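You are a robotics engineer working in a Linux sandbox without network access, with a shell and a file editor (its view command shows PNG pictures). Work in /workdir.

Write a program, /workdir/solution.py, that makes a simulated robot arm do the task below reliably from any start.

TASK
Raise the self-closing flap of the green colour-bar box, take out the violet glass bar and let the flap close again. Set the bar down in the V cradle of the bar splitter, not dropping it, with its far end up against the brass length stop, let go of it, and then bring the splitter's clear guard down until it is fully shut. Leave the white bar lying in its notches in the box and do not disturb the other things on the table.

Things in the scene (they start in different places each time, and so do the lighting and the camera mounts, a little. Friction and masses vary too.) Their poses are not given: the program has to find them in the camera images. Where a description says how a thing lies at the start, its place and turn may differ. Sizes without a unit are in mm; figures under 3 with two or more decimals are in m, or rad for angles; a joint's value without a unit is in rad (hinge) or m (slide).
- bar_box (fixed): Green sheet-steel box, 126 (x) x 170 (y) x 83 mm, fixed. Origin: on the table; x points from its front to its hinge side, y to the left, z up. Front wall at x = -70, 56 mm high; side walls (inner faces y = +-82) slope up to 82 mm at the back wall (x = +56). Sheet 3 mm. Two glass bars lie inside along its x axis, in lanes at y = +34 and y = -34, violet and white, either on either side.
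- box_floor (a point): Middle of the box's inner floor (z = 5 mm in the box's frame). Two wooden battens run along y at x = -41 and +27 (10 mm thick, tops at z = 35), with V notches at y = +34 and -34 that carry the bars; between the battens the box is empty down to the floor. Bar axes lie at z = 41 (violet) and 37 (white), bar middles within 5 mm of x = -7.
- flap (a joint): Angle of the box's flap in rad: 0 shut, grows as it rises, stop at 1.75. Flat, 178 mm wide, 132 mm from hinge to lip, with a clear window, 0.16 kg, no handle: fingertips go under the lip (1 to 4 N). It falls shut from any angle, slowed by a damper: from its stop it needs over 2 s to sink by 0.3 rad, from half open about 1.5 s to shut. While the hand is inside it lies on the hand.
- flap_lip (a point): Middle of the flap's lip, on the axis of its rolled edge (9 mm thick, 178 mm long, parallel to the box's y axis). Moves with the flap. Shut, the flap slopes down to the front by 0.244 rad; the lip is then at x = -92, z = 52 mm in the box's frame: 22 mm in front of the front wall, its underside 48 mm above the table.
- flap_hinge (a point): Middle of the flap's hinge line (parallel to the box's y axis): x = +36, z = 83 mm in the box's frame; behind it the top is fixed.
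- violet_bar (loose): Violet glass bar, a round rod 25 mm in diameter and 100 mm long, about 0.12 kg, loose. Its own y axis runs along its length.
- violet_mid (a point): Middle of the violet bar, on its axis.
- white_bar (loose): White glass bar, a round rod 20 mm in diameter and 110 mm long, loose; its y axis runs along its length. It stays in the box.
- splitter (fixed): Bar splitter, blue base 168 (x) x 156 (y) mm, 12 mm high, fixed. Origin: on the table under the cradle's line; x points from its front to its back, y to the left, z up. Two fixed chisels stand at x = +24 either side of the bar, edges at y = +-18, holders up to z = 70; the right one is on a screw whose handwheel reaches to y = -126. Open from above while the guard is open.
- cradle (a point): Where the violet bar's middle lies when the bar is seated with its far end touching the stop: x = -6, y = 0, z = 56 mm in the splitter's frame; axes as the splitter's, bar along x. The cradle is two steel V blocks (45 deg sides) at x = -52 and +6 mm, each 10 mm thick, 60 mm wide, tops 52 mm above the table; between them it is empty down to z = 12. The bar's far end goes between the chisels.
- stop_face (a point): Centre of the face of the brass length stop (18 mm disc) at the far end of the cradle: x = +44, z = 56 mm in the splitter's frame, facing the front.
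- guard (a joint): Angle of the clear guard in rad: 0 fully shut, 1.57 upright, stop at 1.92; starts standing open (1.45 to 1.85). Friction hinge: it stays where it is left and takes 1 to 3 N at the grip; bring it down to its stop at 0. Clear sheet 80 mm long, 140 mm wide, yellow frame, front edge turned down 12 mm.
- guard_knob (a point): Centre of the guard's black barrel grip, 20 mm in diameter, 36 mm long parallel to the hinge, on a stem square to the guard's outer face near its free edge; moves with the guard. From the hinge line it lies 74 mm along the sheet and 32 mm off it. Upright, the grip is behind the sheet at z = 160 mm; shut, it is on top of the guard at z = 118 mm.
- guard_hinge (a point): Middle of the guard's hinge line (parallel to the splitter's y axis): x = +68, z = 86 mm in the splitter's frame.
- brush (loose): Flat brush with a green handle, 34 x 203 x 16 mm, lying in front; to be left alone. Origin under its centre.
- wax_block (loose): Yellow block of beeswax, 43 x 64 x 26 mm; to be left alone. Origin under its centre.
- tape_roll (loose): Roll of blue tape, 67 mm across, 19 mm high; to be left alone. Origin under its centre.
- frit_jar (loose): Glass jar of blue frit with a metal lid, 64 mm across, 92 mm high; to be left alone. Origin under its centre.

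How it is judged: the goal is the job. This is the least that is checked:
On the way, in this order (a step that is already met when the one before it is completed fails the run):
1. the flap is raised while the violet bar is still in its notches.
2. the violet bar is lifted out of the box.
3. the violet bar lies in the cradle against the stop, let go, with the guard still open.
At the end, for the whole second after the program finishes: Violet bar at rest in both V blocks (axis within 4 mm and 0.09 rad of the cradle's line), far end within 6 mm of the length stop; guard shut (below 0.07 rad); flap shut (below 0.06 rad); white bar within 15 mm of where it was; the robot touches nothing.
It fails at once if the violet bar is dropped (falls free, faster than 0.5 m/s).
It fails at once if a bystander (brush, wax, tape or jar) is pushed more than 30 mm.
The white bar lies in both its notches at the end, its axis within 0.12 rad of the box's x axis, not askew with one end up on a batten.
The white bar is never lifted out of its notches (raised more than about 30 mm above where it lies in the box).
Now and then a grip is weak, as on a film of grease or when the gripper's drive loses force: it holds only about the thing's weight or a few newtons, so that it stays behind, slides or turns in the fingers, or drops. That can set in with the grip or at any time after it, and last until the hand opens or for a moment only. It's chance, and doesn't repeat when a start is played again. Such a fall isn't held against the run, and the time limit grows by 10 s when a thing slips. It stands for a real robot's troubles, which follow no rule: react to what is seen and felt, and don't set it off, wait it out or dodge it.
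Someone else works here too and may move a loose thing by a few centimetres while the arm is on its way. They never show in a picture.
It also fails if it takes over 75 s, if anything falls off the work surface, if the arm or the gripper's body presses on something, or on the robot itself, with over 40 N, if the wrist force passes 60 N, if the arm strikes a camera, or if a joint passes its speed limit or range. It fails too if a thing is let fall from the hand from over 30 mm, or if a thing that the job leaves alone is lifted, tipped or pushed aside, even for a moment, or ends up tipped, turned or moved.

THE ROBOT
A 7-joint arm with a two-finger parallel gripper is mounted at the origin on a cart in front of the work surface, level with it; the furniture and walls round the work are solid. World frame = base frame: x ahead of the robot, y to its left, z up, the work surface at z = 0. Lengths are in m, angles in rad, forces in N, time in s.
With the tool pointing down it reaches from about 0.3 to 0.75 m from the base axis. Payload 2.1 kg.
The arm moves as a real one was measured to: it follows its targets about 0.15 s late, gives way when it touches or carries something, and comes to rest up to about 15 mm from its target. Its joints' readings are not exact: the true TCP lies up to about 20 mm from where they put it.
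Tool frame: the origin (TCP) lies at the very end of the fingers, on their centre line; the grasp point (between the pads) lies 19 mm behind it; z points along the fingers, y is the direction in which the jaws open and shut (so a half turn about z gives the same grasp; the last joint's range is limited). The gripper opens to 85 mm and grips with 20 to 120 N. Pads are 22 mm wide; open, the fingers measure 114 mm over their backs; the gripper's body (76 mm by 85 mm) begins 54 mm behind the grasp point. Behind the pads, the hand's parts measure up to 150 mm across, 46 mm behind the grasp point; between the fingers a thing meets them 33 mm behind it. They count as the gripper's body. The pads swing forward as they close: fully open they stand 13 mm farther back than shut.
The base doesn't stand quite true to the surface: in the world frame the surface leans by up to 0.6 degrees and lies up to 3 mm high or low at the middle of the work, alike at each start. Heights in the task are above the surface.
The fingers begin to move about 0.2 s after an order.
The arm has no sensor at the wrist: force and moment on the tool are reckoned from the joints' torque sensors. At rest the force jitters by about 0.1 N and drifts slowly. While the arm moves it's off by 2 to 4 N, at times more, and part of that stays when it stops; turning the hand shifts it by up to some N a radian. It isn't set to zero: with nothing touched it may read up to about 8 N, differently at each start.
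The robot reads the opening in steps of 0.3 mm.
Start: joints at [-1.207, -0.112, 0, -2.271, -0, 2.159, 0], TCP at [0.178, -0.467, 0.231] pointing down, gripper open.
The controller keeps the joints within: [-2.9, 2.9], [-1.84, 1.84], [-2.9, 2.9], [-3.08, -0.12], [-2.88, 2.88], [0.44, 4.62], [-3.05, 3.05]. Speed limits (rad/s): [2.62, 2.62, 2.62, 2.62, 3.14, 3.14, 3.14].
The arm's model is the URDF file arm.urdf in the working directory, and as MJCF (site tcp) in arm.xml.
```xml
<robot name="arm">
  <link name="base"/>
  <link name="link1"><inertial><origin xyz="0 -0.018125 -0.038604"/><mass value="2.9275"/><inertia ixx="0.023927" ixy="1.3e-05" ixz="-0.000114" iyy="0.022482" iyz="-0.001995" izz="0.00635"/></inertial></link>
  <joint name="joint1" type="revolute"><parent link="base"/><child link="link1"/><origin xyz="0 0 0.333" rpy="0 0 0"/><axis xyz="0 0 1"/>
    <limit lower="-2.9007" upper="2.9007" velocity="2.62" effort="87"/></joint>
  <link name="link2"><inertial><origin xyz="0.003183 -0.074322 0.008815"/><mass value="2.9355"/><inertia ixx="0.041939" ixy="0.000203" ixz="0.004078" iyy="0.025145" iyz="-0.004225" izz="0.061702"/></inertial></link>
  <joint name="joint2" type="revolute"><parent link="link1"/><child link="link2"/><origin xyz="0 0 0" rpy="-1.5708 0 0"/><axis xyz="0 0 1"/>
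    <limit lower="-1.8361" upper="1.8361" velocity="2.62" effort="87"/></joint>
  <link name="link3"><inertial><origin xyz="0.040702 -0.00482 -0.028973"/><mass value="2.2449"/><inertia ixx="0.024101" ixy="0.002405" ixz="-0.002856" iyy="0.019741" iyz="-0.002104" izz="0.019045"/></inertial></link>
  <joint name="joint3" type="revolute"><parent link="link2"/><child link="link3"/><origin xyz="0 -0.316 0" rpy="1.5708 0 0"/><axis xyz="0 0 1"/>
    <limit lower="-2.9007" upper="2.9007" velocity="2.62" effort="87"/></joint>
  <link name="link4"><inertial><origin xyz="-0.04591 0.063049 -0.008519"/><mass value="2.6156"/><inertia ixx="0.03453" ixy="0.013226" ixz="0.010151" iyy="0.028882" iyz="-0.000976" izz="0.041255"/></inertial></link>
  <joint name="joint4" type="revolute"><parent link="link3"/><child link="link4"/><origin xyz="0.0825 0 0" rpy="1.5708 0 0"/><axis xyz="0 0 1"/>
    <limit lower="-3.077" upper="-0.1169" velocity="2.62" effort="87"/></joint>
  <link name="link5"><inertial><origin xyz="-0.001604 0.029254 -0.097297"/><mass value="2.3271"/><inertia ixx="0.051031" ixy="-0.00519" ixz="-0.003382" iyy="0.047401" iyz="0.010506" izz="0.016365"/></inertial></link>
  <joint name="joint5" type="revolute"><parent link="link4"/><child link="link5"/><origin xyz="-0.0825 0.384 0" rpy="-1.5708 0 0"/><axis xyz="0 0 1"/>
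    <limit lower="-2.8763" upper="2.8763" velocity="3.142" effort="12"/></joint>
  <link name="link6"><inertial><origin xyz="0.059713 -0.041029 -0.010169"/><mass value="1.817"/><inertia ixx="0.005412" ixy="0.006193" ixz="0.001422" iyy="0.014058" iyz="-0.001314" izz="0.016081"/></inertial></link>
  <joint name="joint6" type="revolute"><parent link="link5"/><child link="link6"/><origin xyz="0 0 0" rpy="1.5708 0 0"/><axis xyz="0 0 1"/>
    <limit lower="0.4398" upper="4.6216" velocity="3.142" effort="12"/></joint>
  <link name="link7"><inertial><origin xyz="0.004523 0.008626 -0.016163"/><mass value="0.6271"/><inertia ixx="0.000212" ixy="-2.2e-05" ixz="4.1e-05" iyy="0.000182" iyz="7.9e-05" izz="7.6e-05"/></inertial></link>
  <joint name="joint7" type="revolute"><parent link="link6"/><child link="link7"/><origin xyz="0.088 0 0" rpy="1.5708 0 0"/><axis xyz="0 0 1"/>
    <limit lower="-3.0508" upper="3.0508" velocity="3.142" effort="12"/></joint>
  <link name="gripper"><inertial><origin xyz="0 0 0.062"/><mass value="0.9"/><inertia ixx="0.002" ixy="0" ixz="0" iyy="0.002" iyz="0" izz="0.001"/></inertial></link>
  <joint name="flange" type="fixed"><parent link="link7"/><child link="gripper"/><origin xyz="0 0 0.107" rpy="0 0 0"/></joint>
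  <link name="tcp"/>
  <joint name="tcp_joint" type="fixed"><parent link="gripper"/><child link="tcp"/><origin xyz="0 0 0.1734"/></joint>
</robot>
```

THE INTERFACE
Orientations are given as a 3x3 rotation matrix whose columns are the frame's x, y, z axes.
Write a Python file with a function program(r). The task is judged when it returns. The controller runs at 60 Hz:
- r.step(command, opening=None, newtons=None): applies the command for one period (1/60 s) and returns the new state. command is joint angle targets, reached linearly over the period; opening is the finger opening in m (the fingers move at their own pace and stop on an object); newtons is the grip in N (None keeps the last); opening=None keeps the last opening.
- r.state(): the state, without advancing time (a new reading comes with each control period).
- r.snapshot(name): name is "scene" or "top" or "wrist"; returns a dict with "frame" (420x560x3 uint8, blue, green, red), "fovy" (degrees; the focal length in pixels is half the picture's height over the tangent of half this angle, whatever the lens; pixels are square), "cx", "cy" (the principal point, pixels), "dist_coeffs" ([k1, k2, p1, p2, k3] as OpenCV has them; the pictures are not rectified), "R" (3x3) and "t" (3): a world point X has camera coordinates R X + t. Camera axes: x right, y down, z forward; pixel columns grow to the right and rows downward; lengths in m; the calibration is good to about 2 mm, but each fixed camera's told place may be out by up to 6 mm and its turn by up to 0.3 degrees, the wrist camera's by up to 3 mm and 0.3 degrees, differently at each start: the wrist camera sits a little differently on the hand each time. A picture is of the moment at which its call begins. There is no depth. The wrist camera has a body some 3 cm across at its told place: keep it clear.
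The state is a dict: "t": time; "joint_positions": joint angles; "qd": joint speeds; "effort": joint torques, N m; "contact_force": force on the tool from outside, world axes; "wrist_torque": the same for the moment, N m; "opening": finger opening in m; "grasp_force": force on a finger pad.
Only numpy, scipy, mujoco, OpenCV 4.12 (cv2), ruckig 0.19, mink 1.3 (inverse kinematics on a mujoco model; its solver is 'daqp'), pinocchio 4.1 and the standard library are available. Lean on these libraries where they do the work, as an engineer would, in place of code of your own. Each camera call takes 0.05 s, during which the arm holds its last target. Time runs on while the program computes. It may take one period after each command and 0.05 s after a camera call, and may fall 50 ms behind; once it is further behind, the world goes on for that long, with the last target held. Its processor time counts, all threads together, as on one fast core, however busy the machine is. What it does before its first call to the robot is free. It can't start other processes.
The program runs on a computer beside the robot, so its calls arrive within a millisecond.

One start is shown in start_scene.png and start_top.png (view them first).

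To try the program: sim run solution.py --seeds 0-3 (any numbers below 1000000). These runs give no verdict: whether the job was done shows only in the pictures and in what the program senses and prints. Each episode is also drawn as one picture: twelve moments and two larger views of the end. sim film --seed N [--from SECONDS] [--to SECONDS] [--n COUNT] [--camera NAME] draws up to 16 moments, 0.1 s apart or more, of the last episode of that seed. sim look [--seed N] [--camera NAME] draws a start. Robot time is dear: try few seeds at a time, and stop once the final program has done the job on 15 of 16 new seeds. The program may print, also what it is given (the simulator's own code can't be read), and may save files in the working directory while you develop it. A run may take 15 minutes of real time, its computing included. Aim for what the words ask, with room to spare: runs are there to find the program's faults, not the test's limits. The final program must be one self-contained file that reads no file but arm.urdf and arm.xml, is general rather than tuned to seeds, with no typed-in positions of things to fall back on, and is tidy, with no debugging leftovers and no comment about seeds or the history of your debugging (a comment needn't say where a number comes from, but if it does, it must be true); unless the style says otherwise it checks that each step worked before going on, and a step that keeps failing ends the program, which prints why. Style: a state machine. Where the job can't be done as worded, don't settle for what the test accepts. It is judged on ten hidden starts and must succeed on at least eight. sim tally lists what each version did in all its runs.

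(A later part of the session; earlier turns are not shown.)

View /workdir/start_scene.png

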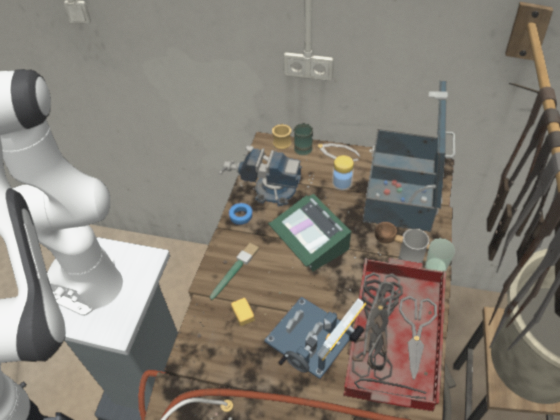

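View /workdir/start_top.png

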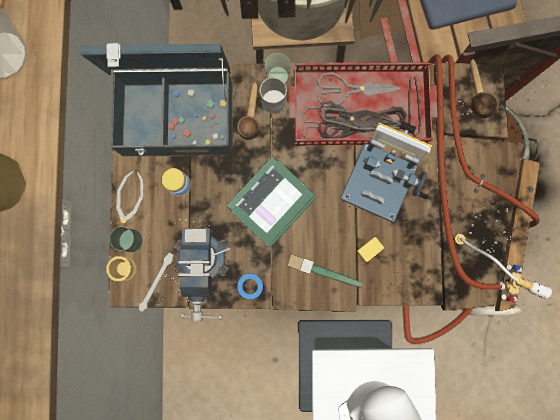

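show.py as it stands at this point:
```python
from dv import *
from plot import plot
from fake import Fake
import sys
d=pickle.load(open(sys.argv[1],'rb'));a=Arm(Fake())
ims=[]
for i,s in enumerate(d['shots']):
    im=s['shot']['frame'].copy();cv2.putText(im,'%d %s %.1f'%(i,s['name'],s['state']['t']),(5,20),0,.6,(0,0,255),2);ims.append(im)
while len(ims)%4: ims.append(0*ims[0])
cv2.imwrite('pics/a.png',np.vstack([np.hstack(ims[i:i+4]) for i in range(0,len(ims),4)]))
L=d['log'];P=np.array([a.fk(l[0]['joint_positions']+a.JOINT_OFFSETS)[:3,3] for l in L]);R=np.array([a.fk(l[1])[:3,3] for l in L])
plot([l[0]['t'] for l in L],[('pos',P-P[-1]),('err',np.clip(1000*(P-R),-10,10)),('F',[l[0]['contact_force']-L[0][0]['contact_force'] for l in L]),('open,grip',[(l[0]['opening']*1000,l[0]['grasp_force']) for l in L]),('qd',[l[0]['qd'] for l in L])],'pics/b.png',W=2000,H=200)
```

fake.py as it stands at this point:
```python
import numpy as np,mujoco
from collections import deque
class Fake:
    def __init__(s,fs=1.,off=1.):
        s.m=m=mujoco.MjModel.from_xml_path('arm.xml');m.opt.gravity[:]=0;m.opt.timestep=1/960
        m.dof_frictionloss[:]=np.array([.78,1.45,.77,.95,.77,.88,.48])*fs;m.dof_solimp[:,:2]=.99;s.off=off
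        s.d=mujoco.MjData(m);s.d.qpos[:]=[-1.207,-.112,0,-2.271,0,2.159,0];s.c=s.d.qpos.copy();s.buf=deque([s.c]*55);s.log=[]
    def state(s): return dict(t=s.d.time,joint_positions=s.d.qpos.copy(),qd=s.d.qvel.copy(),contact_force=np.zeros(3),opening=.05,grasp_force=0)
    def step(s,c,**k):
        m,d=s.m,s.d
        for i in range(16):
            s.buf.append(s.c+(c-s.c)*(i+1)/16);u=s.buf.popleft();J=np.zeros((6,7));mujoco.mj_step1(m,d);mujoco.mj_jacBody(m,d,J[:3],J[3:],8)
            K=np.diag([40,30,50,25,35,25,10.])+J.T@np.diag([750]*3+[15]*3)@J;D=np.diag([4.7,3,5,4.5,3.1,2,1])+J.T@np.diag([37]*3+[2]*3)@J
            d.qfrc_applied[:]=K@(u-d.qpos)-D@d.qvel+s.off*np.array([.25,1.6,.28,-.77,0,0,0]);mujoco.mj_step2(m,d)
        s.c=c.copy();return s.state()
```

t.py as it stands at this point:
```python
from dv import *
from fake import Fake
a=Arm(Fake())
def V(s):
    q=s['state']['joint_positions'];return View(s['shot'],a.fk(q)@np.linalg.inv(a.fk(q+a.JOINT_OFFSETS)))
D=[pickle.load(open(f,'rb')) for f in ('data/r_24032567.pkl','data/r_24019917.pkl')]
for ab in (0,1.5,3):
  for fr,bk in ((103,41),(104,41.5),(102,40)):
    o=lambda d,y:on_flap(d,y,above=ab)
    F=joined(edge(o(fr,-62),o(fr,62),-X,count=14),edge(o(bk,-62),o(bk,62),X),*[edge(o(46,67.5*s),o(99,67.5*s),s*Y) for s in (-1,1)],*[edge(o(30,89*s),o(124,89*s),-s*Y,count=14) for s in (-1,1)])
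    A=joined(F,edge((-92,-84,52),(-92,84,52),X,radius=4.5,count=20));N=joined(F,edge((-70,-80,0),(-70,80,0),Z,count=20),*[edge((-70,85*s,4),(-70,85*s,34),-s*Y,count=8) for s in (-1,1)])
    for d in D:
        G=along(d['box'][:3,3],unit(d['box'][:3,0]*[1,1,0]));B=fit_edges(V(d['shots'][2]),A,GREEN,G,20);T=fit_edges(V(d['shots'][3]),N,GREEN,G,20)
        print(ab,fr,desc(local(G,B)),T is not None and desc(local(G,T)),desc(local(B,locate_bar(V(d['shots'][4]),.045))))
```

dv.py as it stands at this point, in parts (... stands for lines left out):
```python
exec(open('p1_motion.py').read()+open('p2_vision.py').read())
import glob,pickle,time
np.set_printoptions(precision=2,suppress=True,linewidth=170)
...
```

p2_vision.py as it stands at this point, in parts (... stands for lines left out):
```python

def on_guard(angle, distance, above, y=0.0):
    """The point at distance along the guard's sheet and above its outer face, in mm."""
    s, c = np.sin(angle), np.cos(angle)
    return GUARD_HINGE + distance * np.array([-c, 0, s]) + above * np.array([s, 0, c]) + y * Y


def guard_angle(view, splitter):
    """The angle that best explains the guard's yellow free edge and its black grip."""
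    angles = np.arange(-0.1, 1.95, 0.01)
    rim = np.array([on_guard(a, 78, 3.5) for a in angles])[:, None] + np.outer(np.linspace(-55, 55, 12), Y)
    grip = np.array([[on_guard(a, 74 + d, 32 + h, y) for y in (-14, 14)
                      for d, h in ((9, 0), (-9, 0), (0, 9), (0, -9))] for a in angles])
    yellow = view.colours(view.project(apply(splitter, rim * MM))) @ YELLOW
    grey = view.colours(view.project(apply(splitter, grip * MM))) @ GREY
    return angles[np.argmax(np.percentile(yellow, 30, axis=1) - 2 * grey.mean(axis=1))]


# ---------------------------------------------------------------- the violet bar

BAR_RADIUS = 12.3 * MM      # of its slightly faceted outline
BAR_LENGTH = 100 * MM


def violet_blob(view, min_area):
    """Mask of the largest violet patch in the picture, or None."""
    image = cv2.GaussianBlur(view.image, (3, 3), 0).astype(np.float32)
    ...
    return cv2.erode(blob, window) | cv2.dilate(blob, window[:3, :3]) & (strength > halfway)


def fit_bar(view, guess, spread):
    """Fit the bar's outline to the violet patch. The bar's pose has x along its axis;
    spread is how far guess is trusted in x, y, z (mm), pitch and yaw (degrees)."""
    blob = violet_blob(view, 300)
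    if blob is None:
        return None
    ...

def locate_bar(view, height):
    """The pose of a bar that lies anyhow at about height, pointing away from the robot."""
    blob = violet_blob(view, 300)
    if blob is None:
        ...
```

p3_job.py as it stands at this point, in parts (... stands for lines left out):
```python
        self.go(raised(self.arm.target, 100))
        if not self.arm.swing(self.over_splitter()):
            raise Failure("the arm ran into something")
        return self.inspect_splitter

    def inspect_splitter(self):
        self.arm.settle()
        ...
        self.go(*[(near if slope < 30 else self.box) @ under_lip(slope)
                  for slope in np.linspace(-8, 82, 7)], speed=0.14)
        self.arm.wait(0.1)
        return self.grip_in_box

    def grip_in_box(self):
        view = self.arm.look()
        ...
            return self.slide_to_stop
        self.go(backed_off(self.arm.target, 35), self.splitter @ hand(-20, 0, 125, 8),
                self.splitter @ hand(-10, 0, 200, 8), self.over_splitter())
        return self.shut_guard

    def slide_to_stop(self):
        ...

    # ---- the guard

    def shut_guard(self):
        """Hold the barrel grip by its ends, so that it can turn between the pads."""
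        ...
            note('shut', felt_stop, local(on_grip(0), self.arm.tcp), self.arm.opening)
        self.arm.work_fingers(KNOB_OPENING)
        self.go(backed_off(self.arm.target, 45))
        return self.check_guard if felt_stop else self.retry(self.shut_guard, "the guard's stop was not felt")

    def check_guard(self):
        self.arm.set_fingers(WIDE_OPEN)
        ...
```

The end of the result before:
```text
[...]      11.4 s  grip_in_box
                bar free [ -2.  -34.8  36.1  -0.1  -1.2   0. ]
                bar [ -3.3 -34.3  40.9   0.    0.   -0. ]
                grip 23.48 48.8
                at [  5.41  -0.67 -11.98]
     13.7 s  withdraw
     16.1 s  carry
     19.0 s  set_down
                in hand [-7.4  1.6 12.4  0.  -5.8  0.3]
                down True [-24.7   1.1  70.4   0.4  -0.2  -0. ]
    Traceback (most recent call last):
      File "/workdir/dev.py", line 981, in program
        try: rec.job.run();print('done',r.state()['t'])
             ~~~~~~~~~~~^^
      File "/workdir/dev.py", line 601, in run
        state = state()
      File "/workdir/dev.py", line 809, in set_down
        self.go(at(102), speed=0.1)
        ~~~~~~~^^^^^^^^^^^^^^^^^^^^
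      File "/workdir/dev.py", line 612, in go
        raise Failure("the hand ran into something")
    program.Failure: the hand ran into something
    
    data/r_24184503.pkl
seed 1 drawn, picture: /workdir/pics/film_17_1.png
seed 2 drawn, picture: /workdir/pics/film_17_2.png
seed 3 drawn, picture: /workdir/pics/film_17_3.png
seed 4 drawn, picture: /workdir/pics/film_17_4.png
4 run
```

```bash
cd /workdir; python3 show.py data/r_24184503.pkl; cp pics/a.png pics/a4.png; cp pics/b.png pics/b4.png; python3 show.py data/r_24264881.pkl
```

View /workdir/pics/a4.png

View /workdir/pics/b4.png

View /workdir/pics/a.png

View /workdir/pics/b.png

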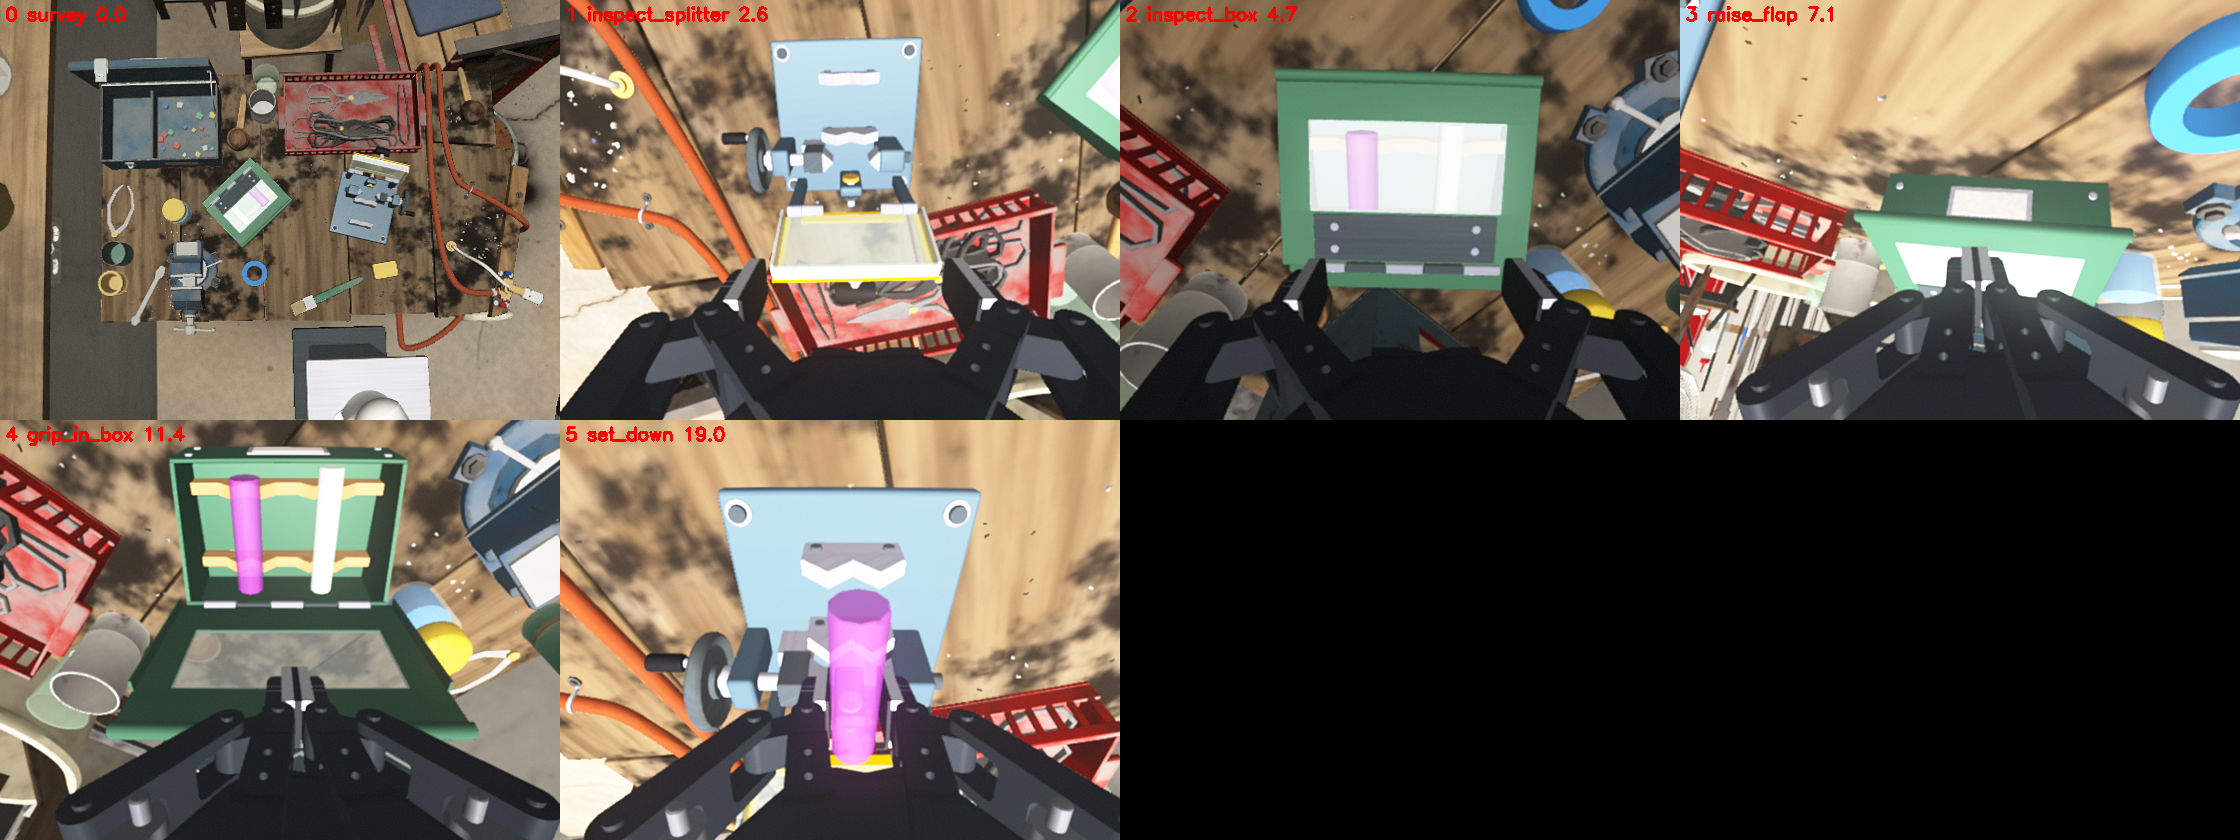

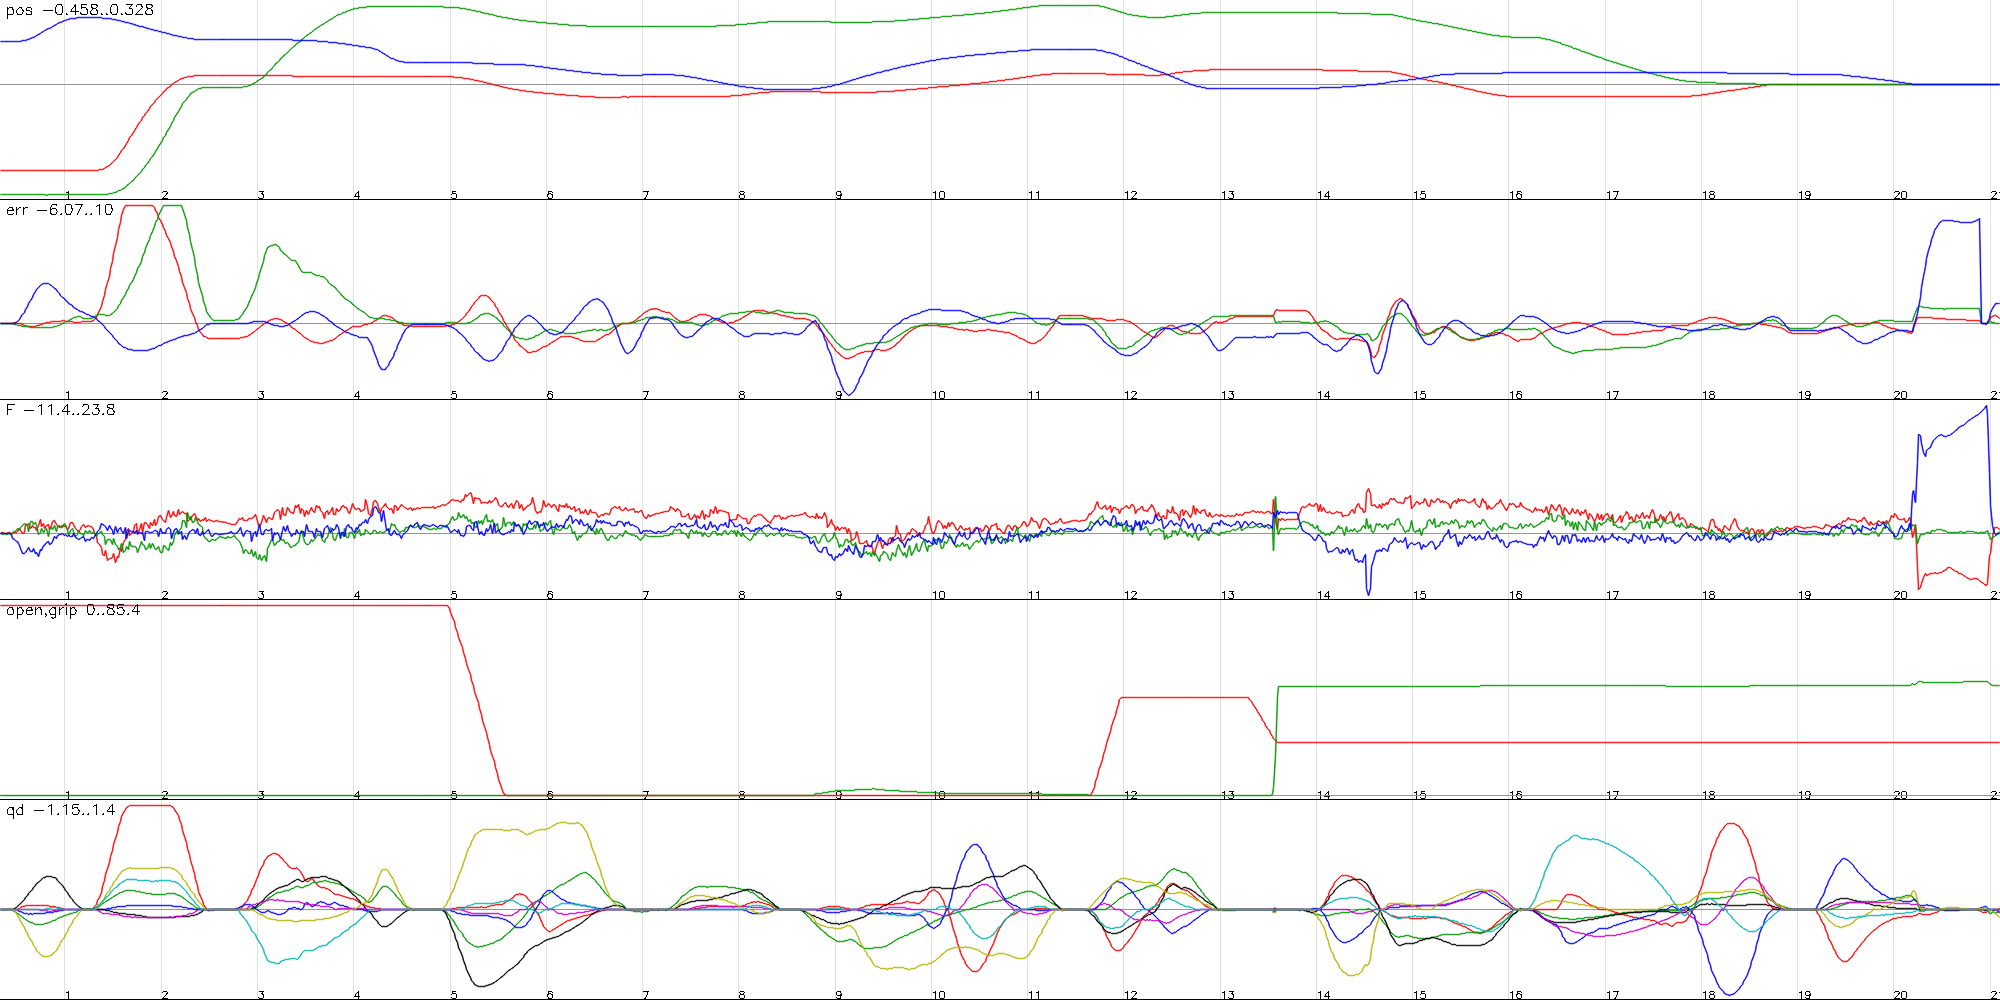

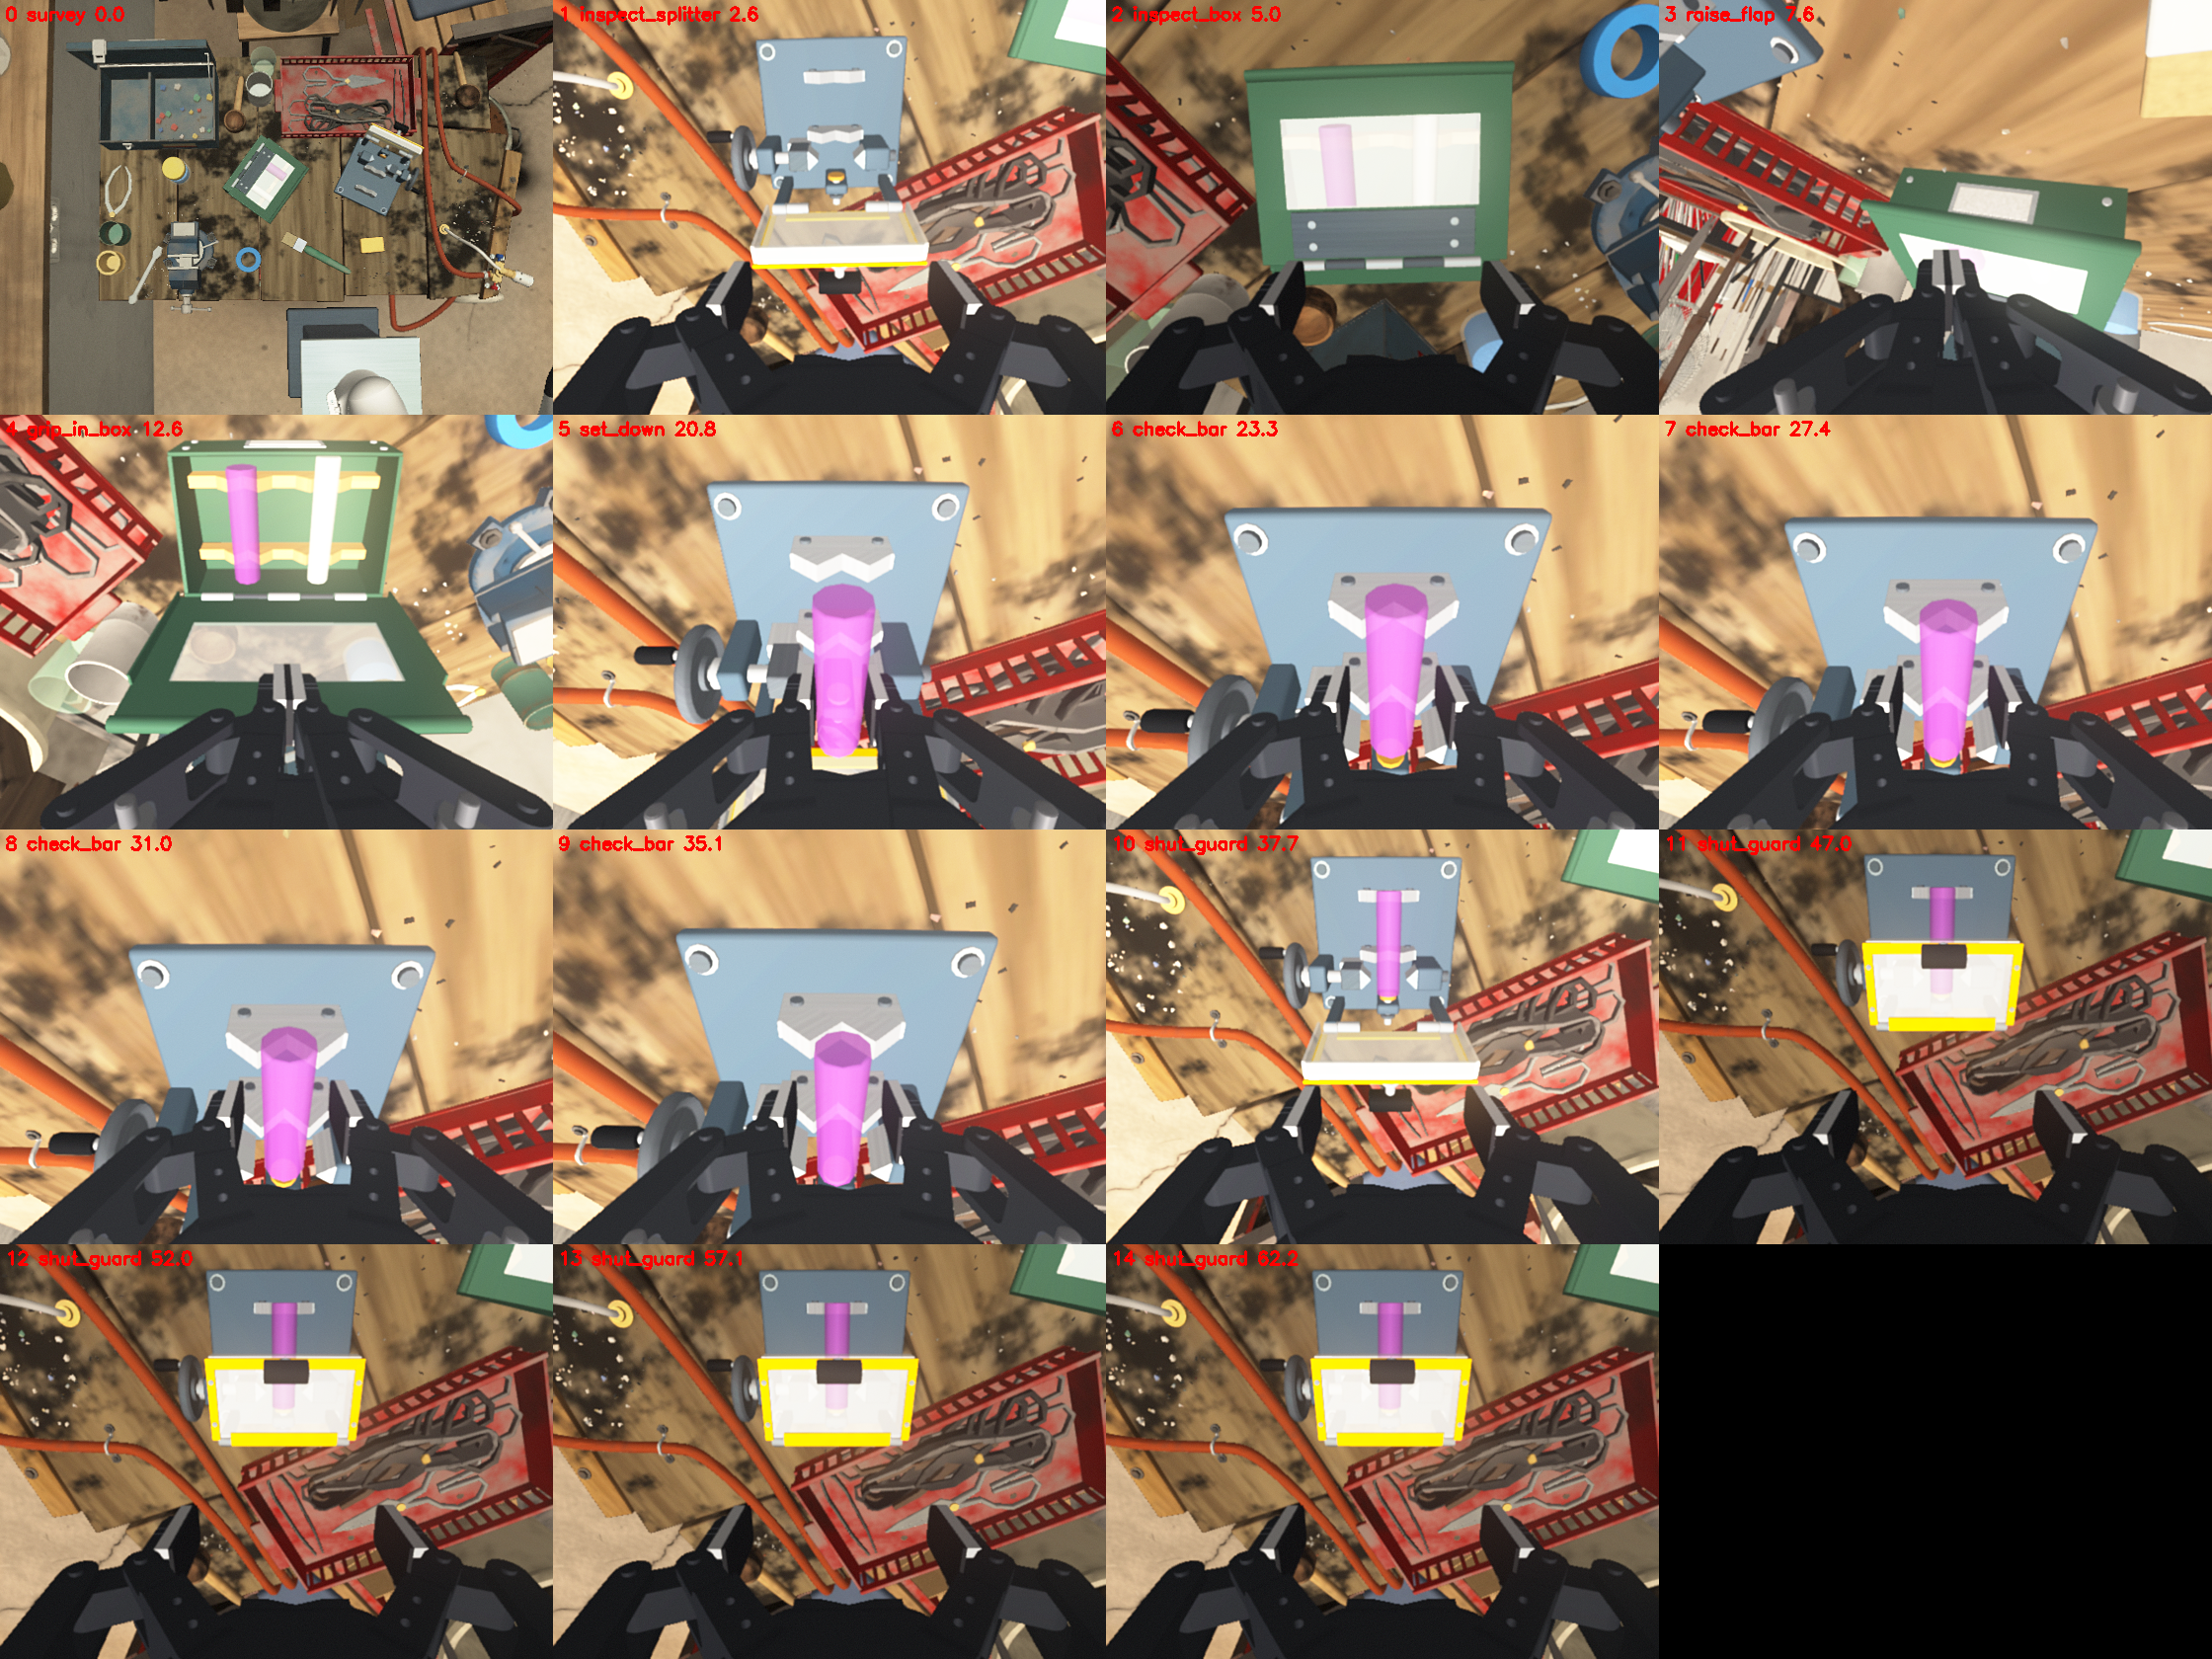

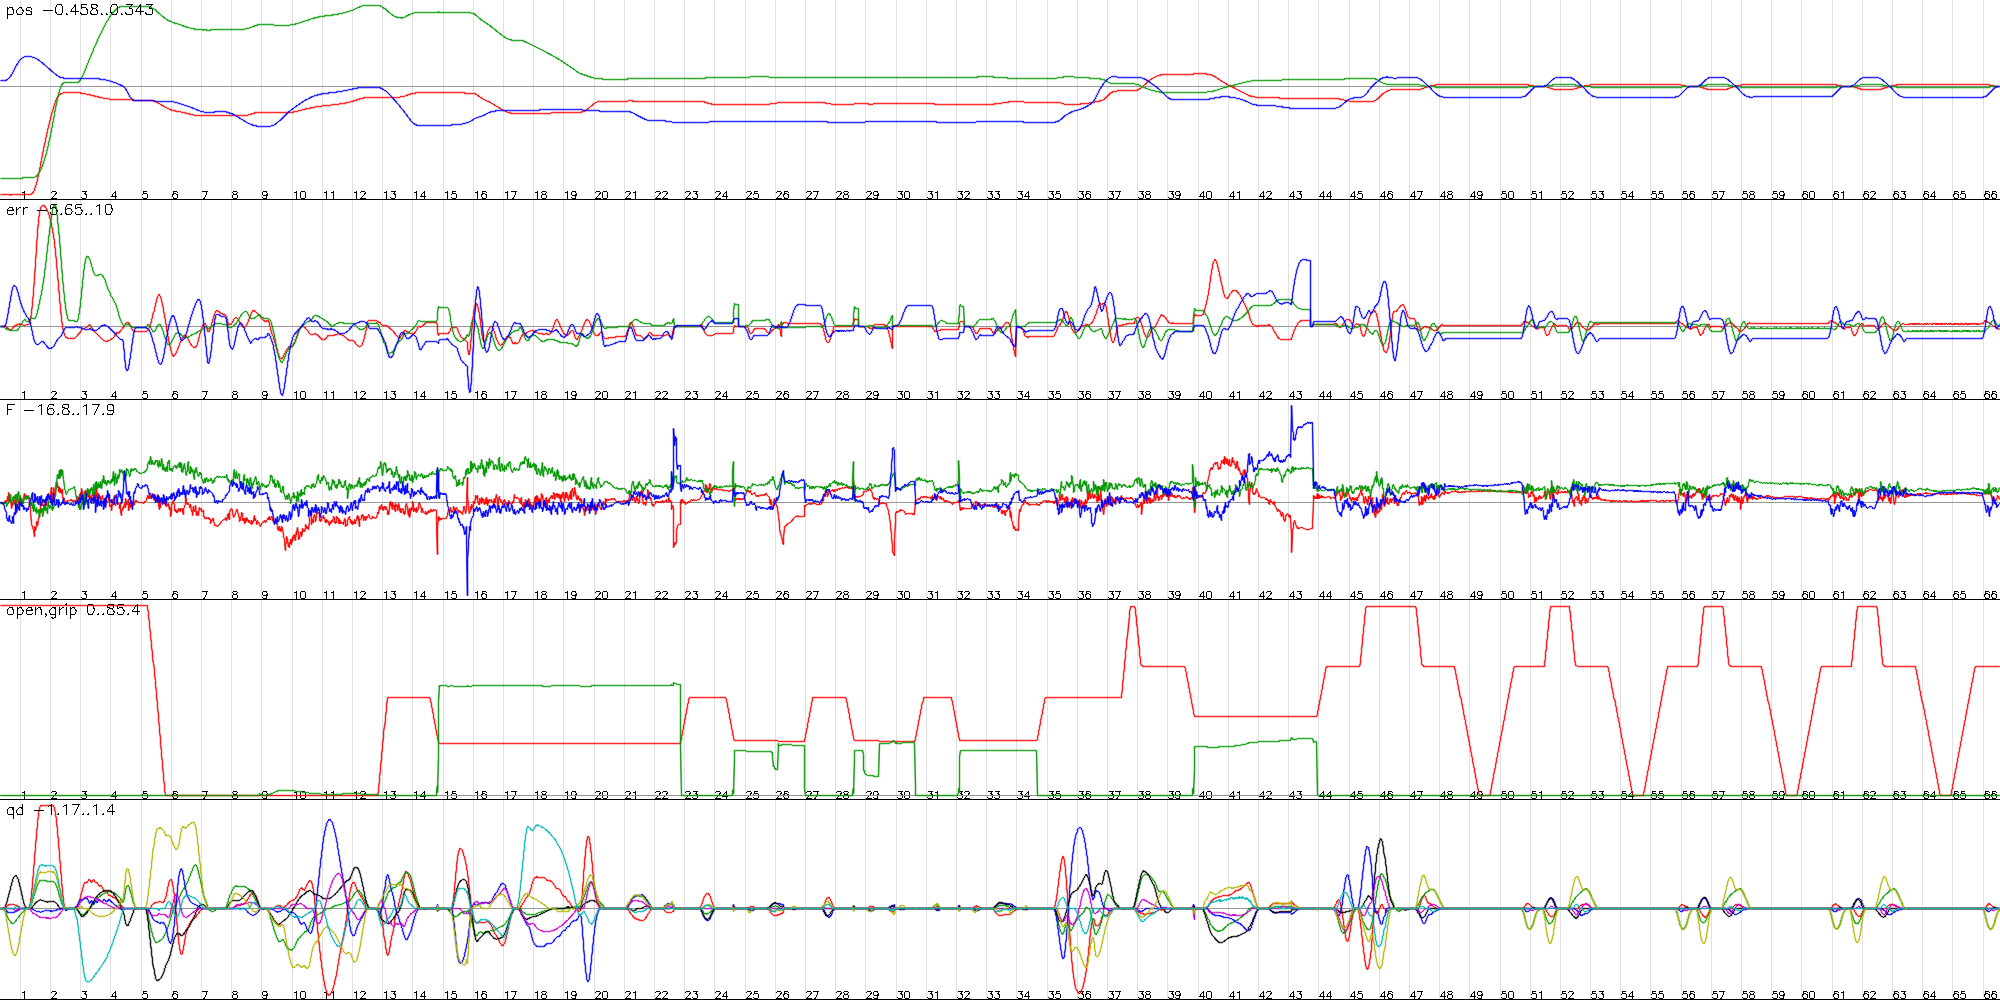

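```bash
cd /workdir; python3 - <<'E'
s=open('p2_vision.py').read()
a=s.index("def violet_blob");b=s.index("def fit_bar")
s=s[:a]+'''def violet_blob(view, min_area=300):
    """Mask of the largest violet patch in the picture, or None."""
    blue, green, red = cv2.split(cv2.GaussianBlur(view.image, (3, 3), 0).astype(np.float32))
    strength = np.minimum(blue, red) - green
    # Half the strength of the most violet pixels leaves out the glow around a bright bar.
    level = np.partition(strength, -min_area, axis=None)[-min_area] / 2
    if level < 5:
        return None
    _, labels, stats, _ = cv2.connectedComponentsWithStats(np.uint8(strength > level))
    areas = stats[1:, cv2.CC_STAT_AREA]
    if areas.max() < min_area:
        return None
    blob = np.uint8(labels == 1 + areas.argmax())
    # The border is put halfway between the violet and whatever lies beside it.
    window = np.ones((5, 5), np.uint8)
    halfway = (cv2.dilate(strength, window) + cv2.erode(strength, window)) / 2
    return cv2.erode(blob, window) | cv2.dilate(blob, window[:3, :3]) & (strength > halfway)


'''+s[b:]
s=s.replace("violet_blob(view, 300)","violet_blob(view)")
a=s.index("def guard_angle");b=s.index("# ---------------------------------------------------------------- the violet bar")
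s=s[:a]+'''def guard_angle(view, splitter):
    """The angle that best explains the guard's yellow frame and its black grip."""
    angles = np.arange(-0.1, 1.95, 0.01)

    def colours(points):
        placed = np.stack([on_guard(angles[:, None], *point) for point in points], axis=1)
        return view.colours(view.project(apply(splitter, placed * MM)))

    rim = colours([(78, 3.5, s * y) for s in (-1, 1) for y in (28, 40, 52, 64)]) @ YELLOW
    sides = colours([(d, 3.5, y) for y in (-66, 66) for d in (25, 45, 65)]) @ YELLOW
    grip = colours([(74 + 8.5 * np.cos(a), 32 + 8.5 * np.sin(a), y)
                    for y in (-14, 14) for a in np.arange(8) * np.pi / 4]) @ GREY
    score = (np.clip(rim, 0, 120).mean(axis=1) + 0.5 * np.clip(sides, 0, 120).mean(axis=1)
             - 2 * np.minimum(grip, 130).mean(axis=1))
    return angles[np.argmax(cv2.GaussianBlur(score[None], (7, 1), 0))]


'''+s[b:]
s=s.replace("""    s, c = np.sin(angle), np.cos(angle)
    return GUARD_HINGE + distance * np.array([-c, 0, s]) + above * np.array([s, 0, c]) + y * Y""","""    s, c = np.sin(angle), np.cos(angle)
    return GUARD_HINGE + (above * s - distance * c) * X + y * Y + (distance * s + above * c) * Z""")
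open('p2_vision.py','w').write(s)
E
cat > t.py <<'E'
from dv import *
from fake import Fake
a=Arm(Fake());ims=[]
def V(s):
    q=s['state']['joint_positions'];return View(s['shot'],a.fk(q)@np.linalg.inv(a.fk(q+a.JOINT_OFFSETS)))
for f in sorted(glob.glob('data/r_24*')):
    d=pickle.load(open(f,'rb'));print(f);G=[]
    for s in d['shots'][1:]:
        v=V(s);n=s['name']
        if n=='grip_in_box': b=locate_bar(v,s['box'][2,3]+.041);print(n,desc(local(s['box'],b)))
        if n=='set_down':
            e=a.fk(s['state']['joint_positions']+a.JOINT_OFFSETS)@np.linalg.inv(s['hand']);b=fit_bar(v,e,(20,3,6,20,1));print(n,desc(local(e,b)))
            im=v.image.copy();im[cv2.morphologyEx(violet_blob(v),cv2.MORPH_GRADIENT,np.ones((2,2)))>0]=(0,255,0);ims.append(cv2.resize(im[150:370,220:370],None,fx=2.4,fy=2.4))
        if n in('check_bar','inspect_guard','shut_guard','inspect_splitter','check_guard'):
            S=fit_edges(v,SPLITTER_EDGES,BLUE,s['splitter'],40);b2=fit_bar(v,S@pitched(-10,0,56),(15,4,.5,4,4))
            if n!='check_bar': G.append(round(float(guard_angle(v,S)),2))
            if n.startswith('check'): print(n,b2 is not None and desc(local(S,b2)))
    print(G)
cv2.imwrite('pics/a.png',np.hstack(ims))
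E
python3 t.py
```

View /workdir/pics/a.png

```text
data/r_24019917.pkl
grip_in_box [ -5.7 -34.7  37.8  -0.1  -0.9   0.1]
set_down [-1.1 -1.2  0.7  0.   0.2 -0. ]
check_bar [-21.3   0.4  55.8  -0.    0.6  -0. ]
check_bar [-21.3   0.3  55.8  -0.    0.8  -0. ]
check_bar [-21.2   0.3  55.8   0.    1.   -0. ]
check_bar [-21.    0.3  55.8   0.    1.   -0. ]
[1.69]
data/r_24032567.pkl
grip_in_box [ -5.3 -34.9  37.6  -0.1   0.2  -0.1]
set_down [-1.2  2.  -0.5 -0.   0.   0.1]
check_bar [-21.6   0.4  55.8   0.    0.7  -0. ]
check_bar [-12.5   0.3  55.8   0.    1.   -0. ]
check_bar [-5.6  0.2 55.8 -0.   1.2 -0. ]
[1.74, 1.74, 0.02, 0.01]
data/r_24184503.pkl
grip_in_box [ -0.9 -34.9  35.   -0.1  -0.5  -0. ]
set_down [-0.5  0.9 -1.2 -0.   0.2  0.1]
[1.94]
data/r_24215665.pkl
grip_in_box [ -6.2 -34.4  34.9  -0.1  -0.2   0.1]
set_down [ 0.2  1.5 -1.2  0.   0.2  0.2]
check_bar [-20.3   0.1  55.8   0.    0.9   0.1]
check_bar [-6.2  0.1 55.8 -0.   1.   0.1]
check_guard [-5.9  0.2 56.  -0.  -0.4 -0.4]
[1.81, 1.82, 0.01]
data/r_24245935.pkl
grip_in_box [ -2.7 -35.   33.2  -0.   -1.1   0.2]
set_down [-0.1  1.  -1.7  0.   0.1  0.1]
check_bar [-19.9   0.3  55.9  -0.    0.5   0. ]
check_bar [-6.2  0.3 55.9  0.   0.7  0. ]
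[1.79, 1.79, -0.03, -0.03, -0.03, -0.03]
data/r_24264881.pkl
grip_in_box [ -6.1 -34.7  37.4  -0.   -1.    0.2]
set_down [-0.1 -1.2 -0.3 -0.   0.2 -0. ]
check_bar [-20.    0.3  55.8  -0.    0.6  -0. ]
check_bar [-15.9   0.3  55.9  -0.    0.7  -0. ]
check_bar [-15.7   0.3  55.9   0.    0.7  -0. ]
check_bar [-6.4  0.3 55.9  0.   1.   0.1]
[1.69, 1.69, -0.03, -0.03, -0.03, -0.03]
```

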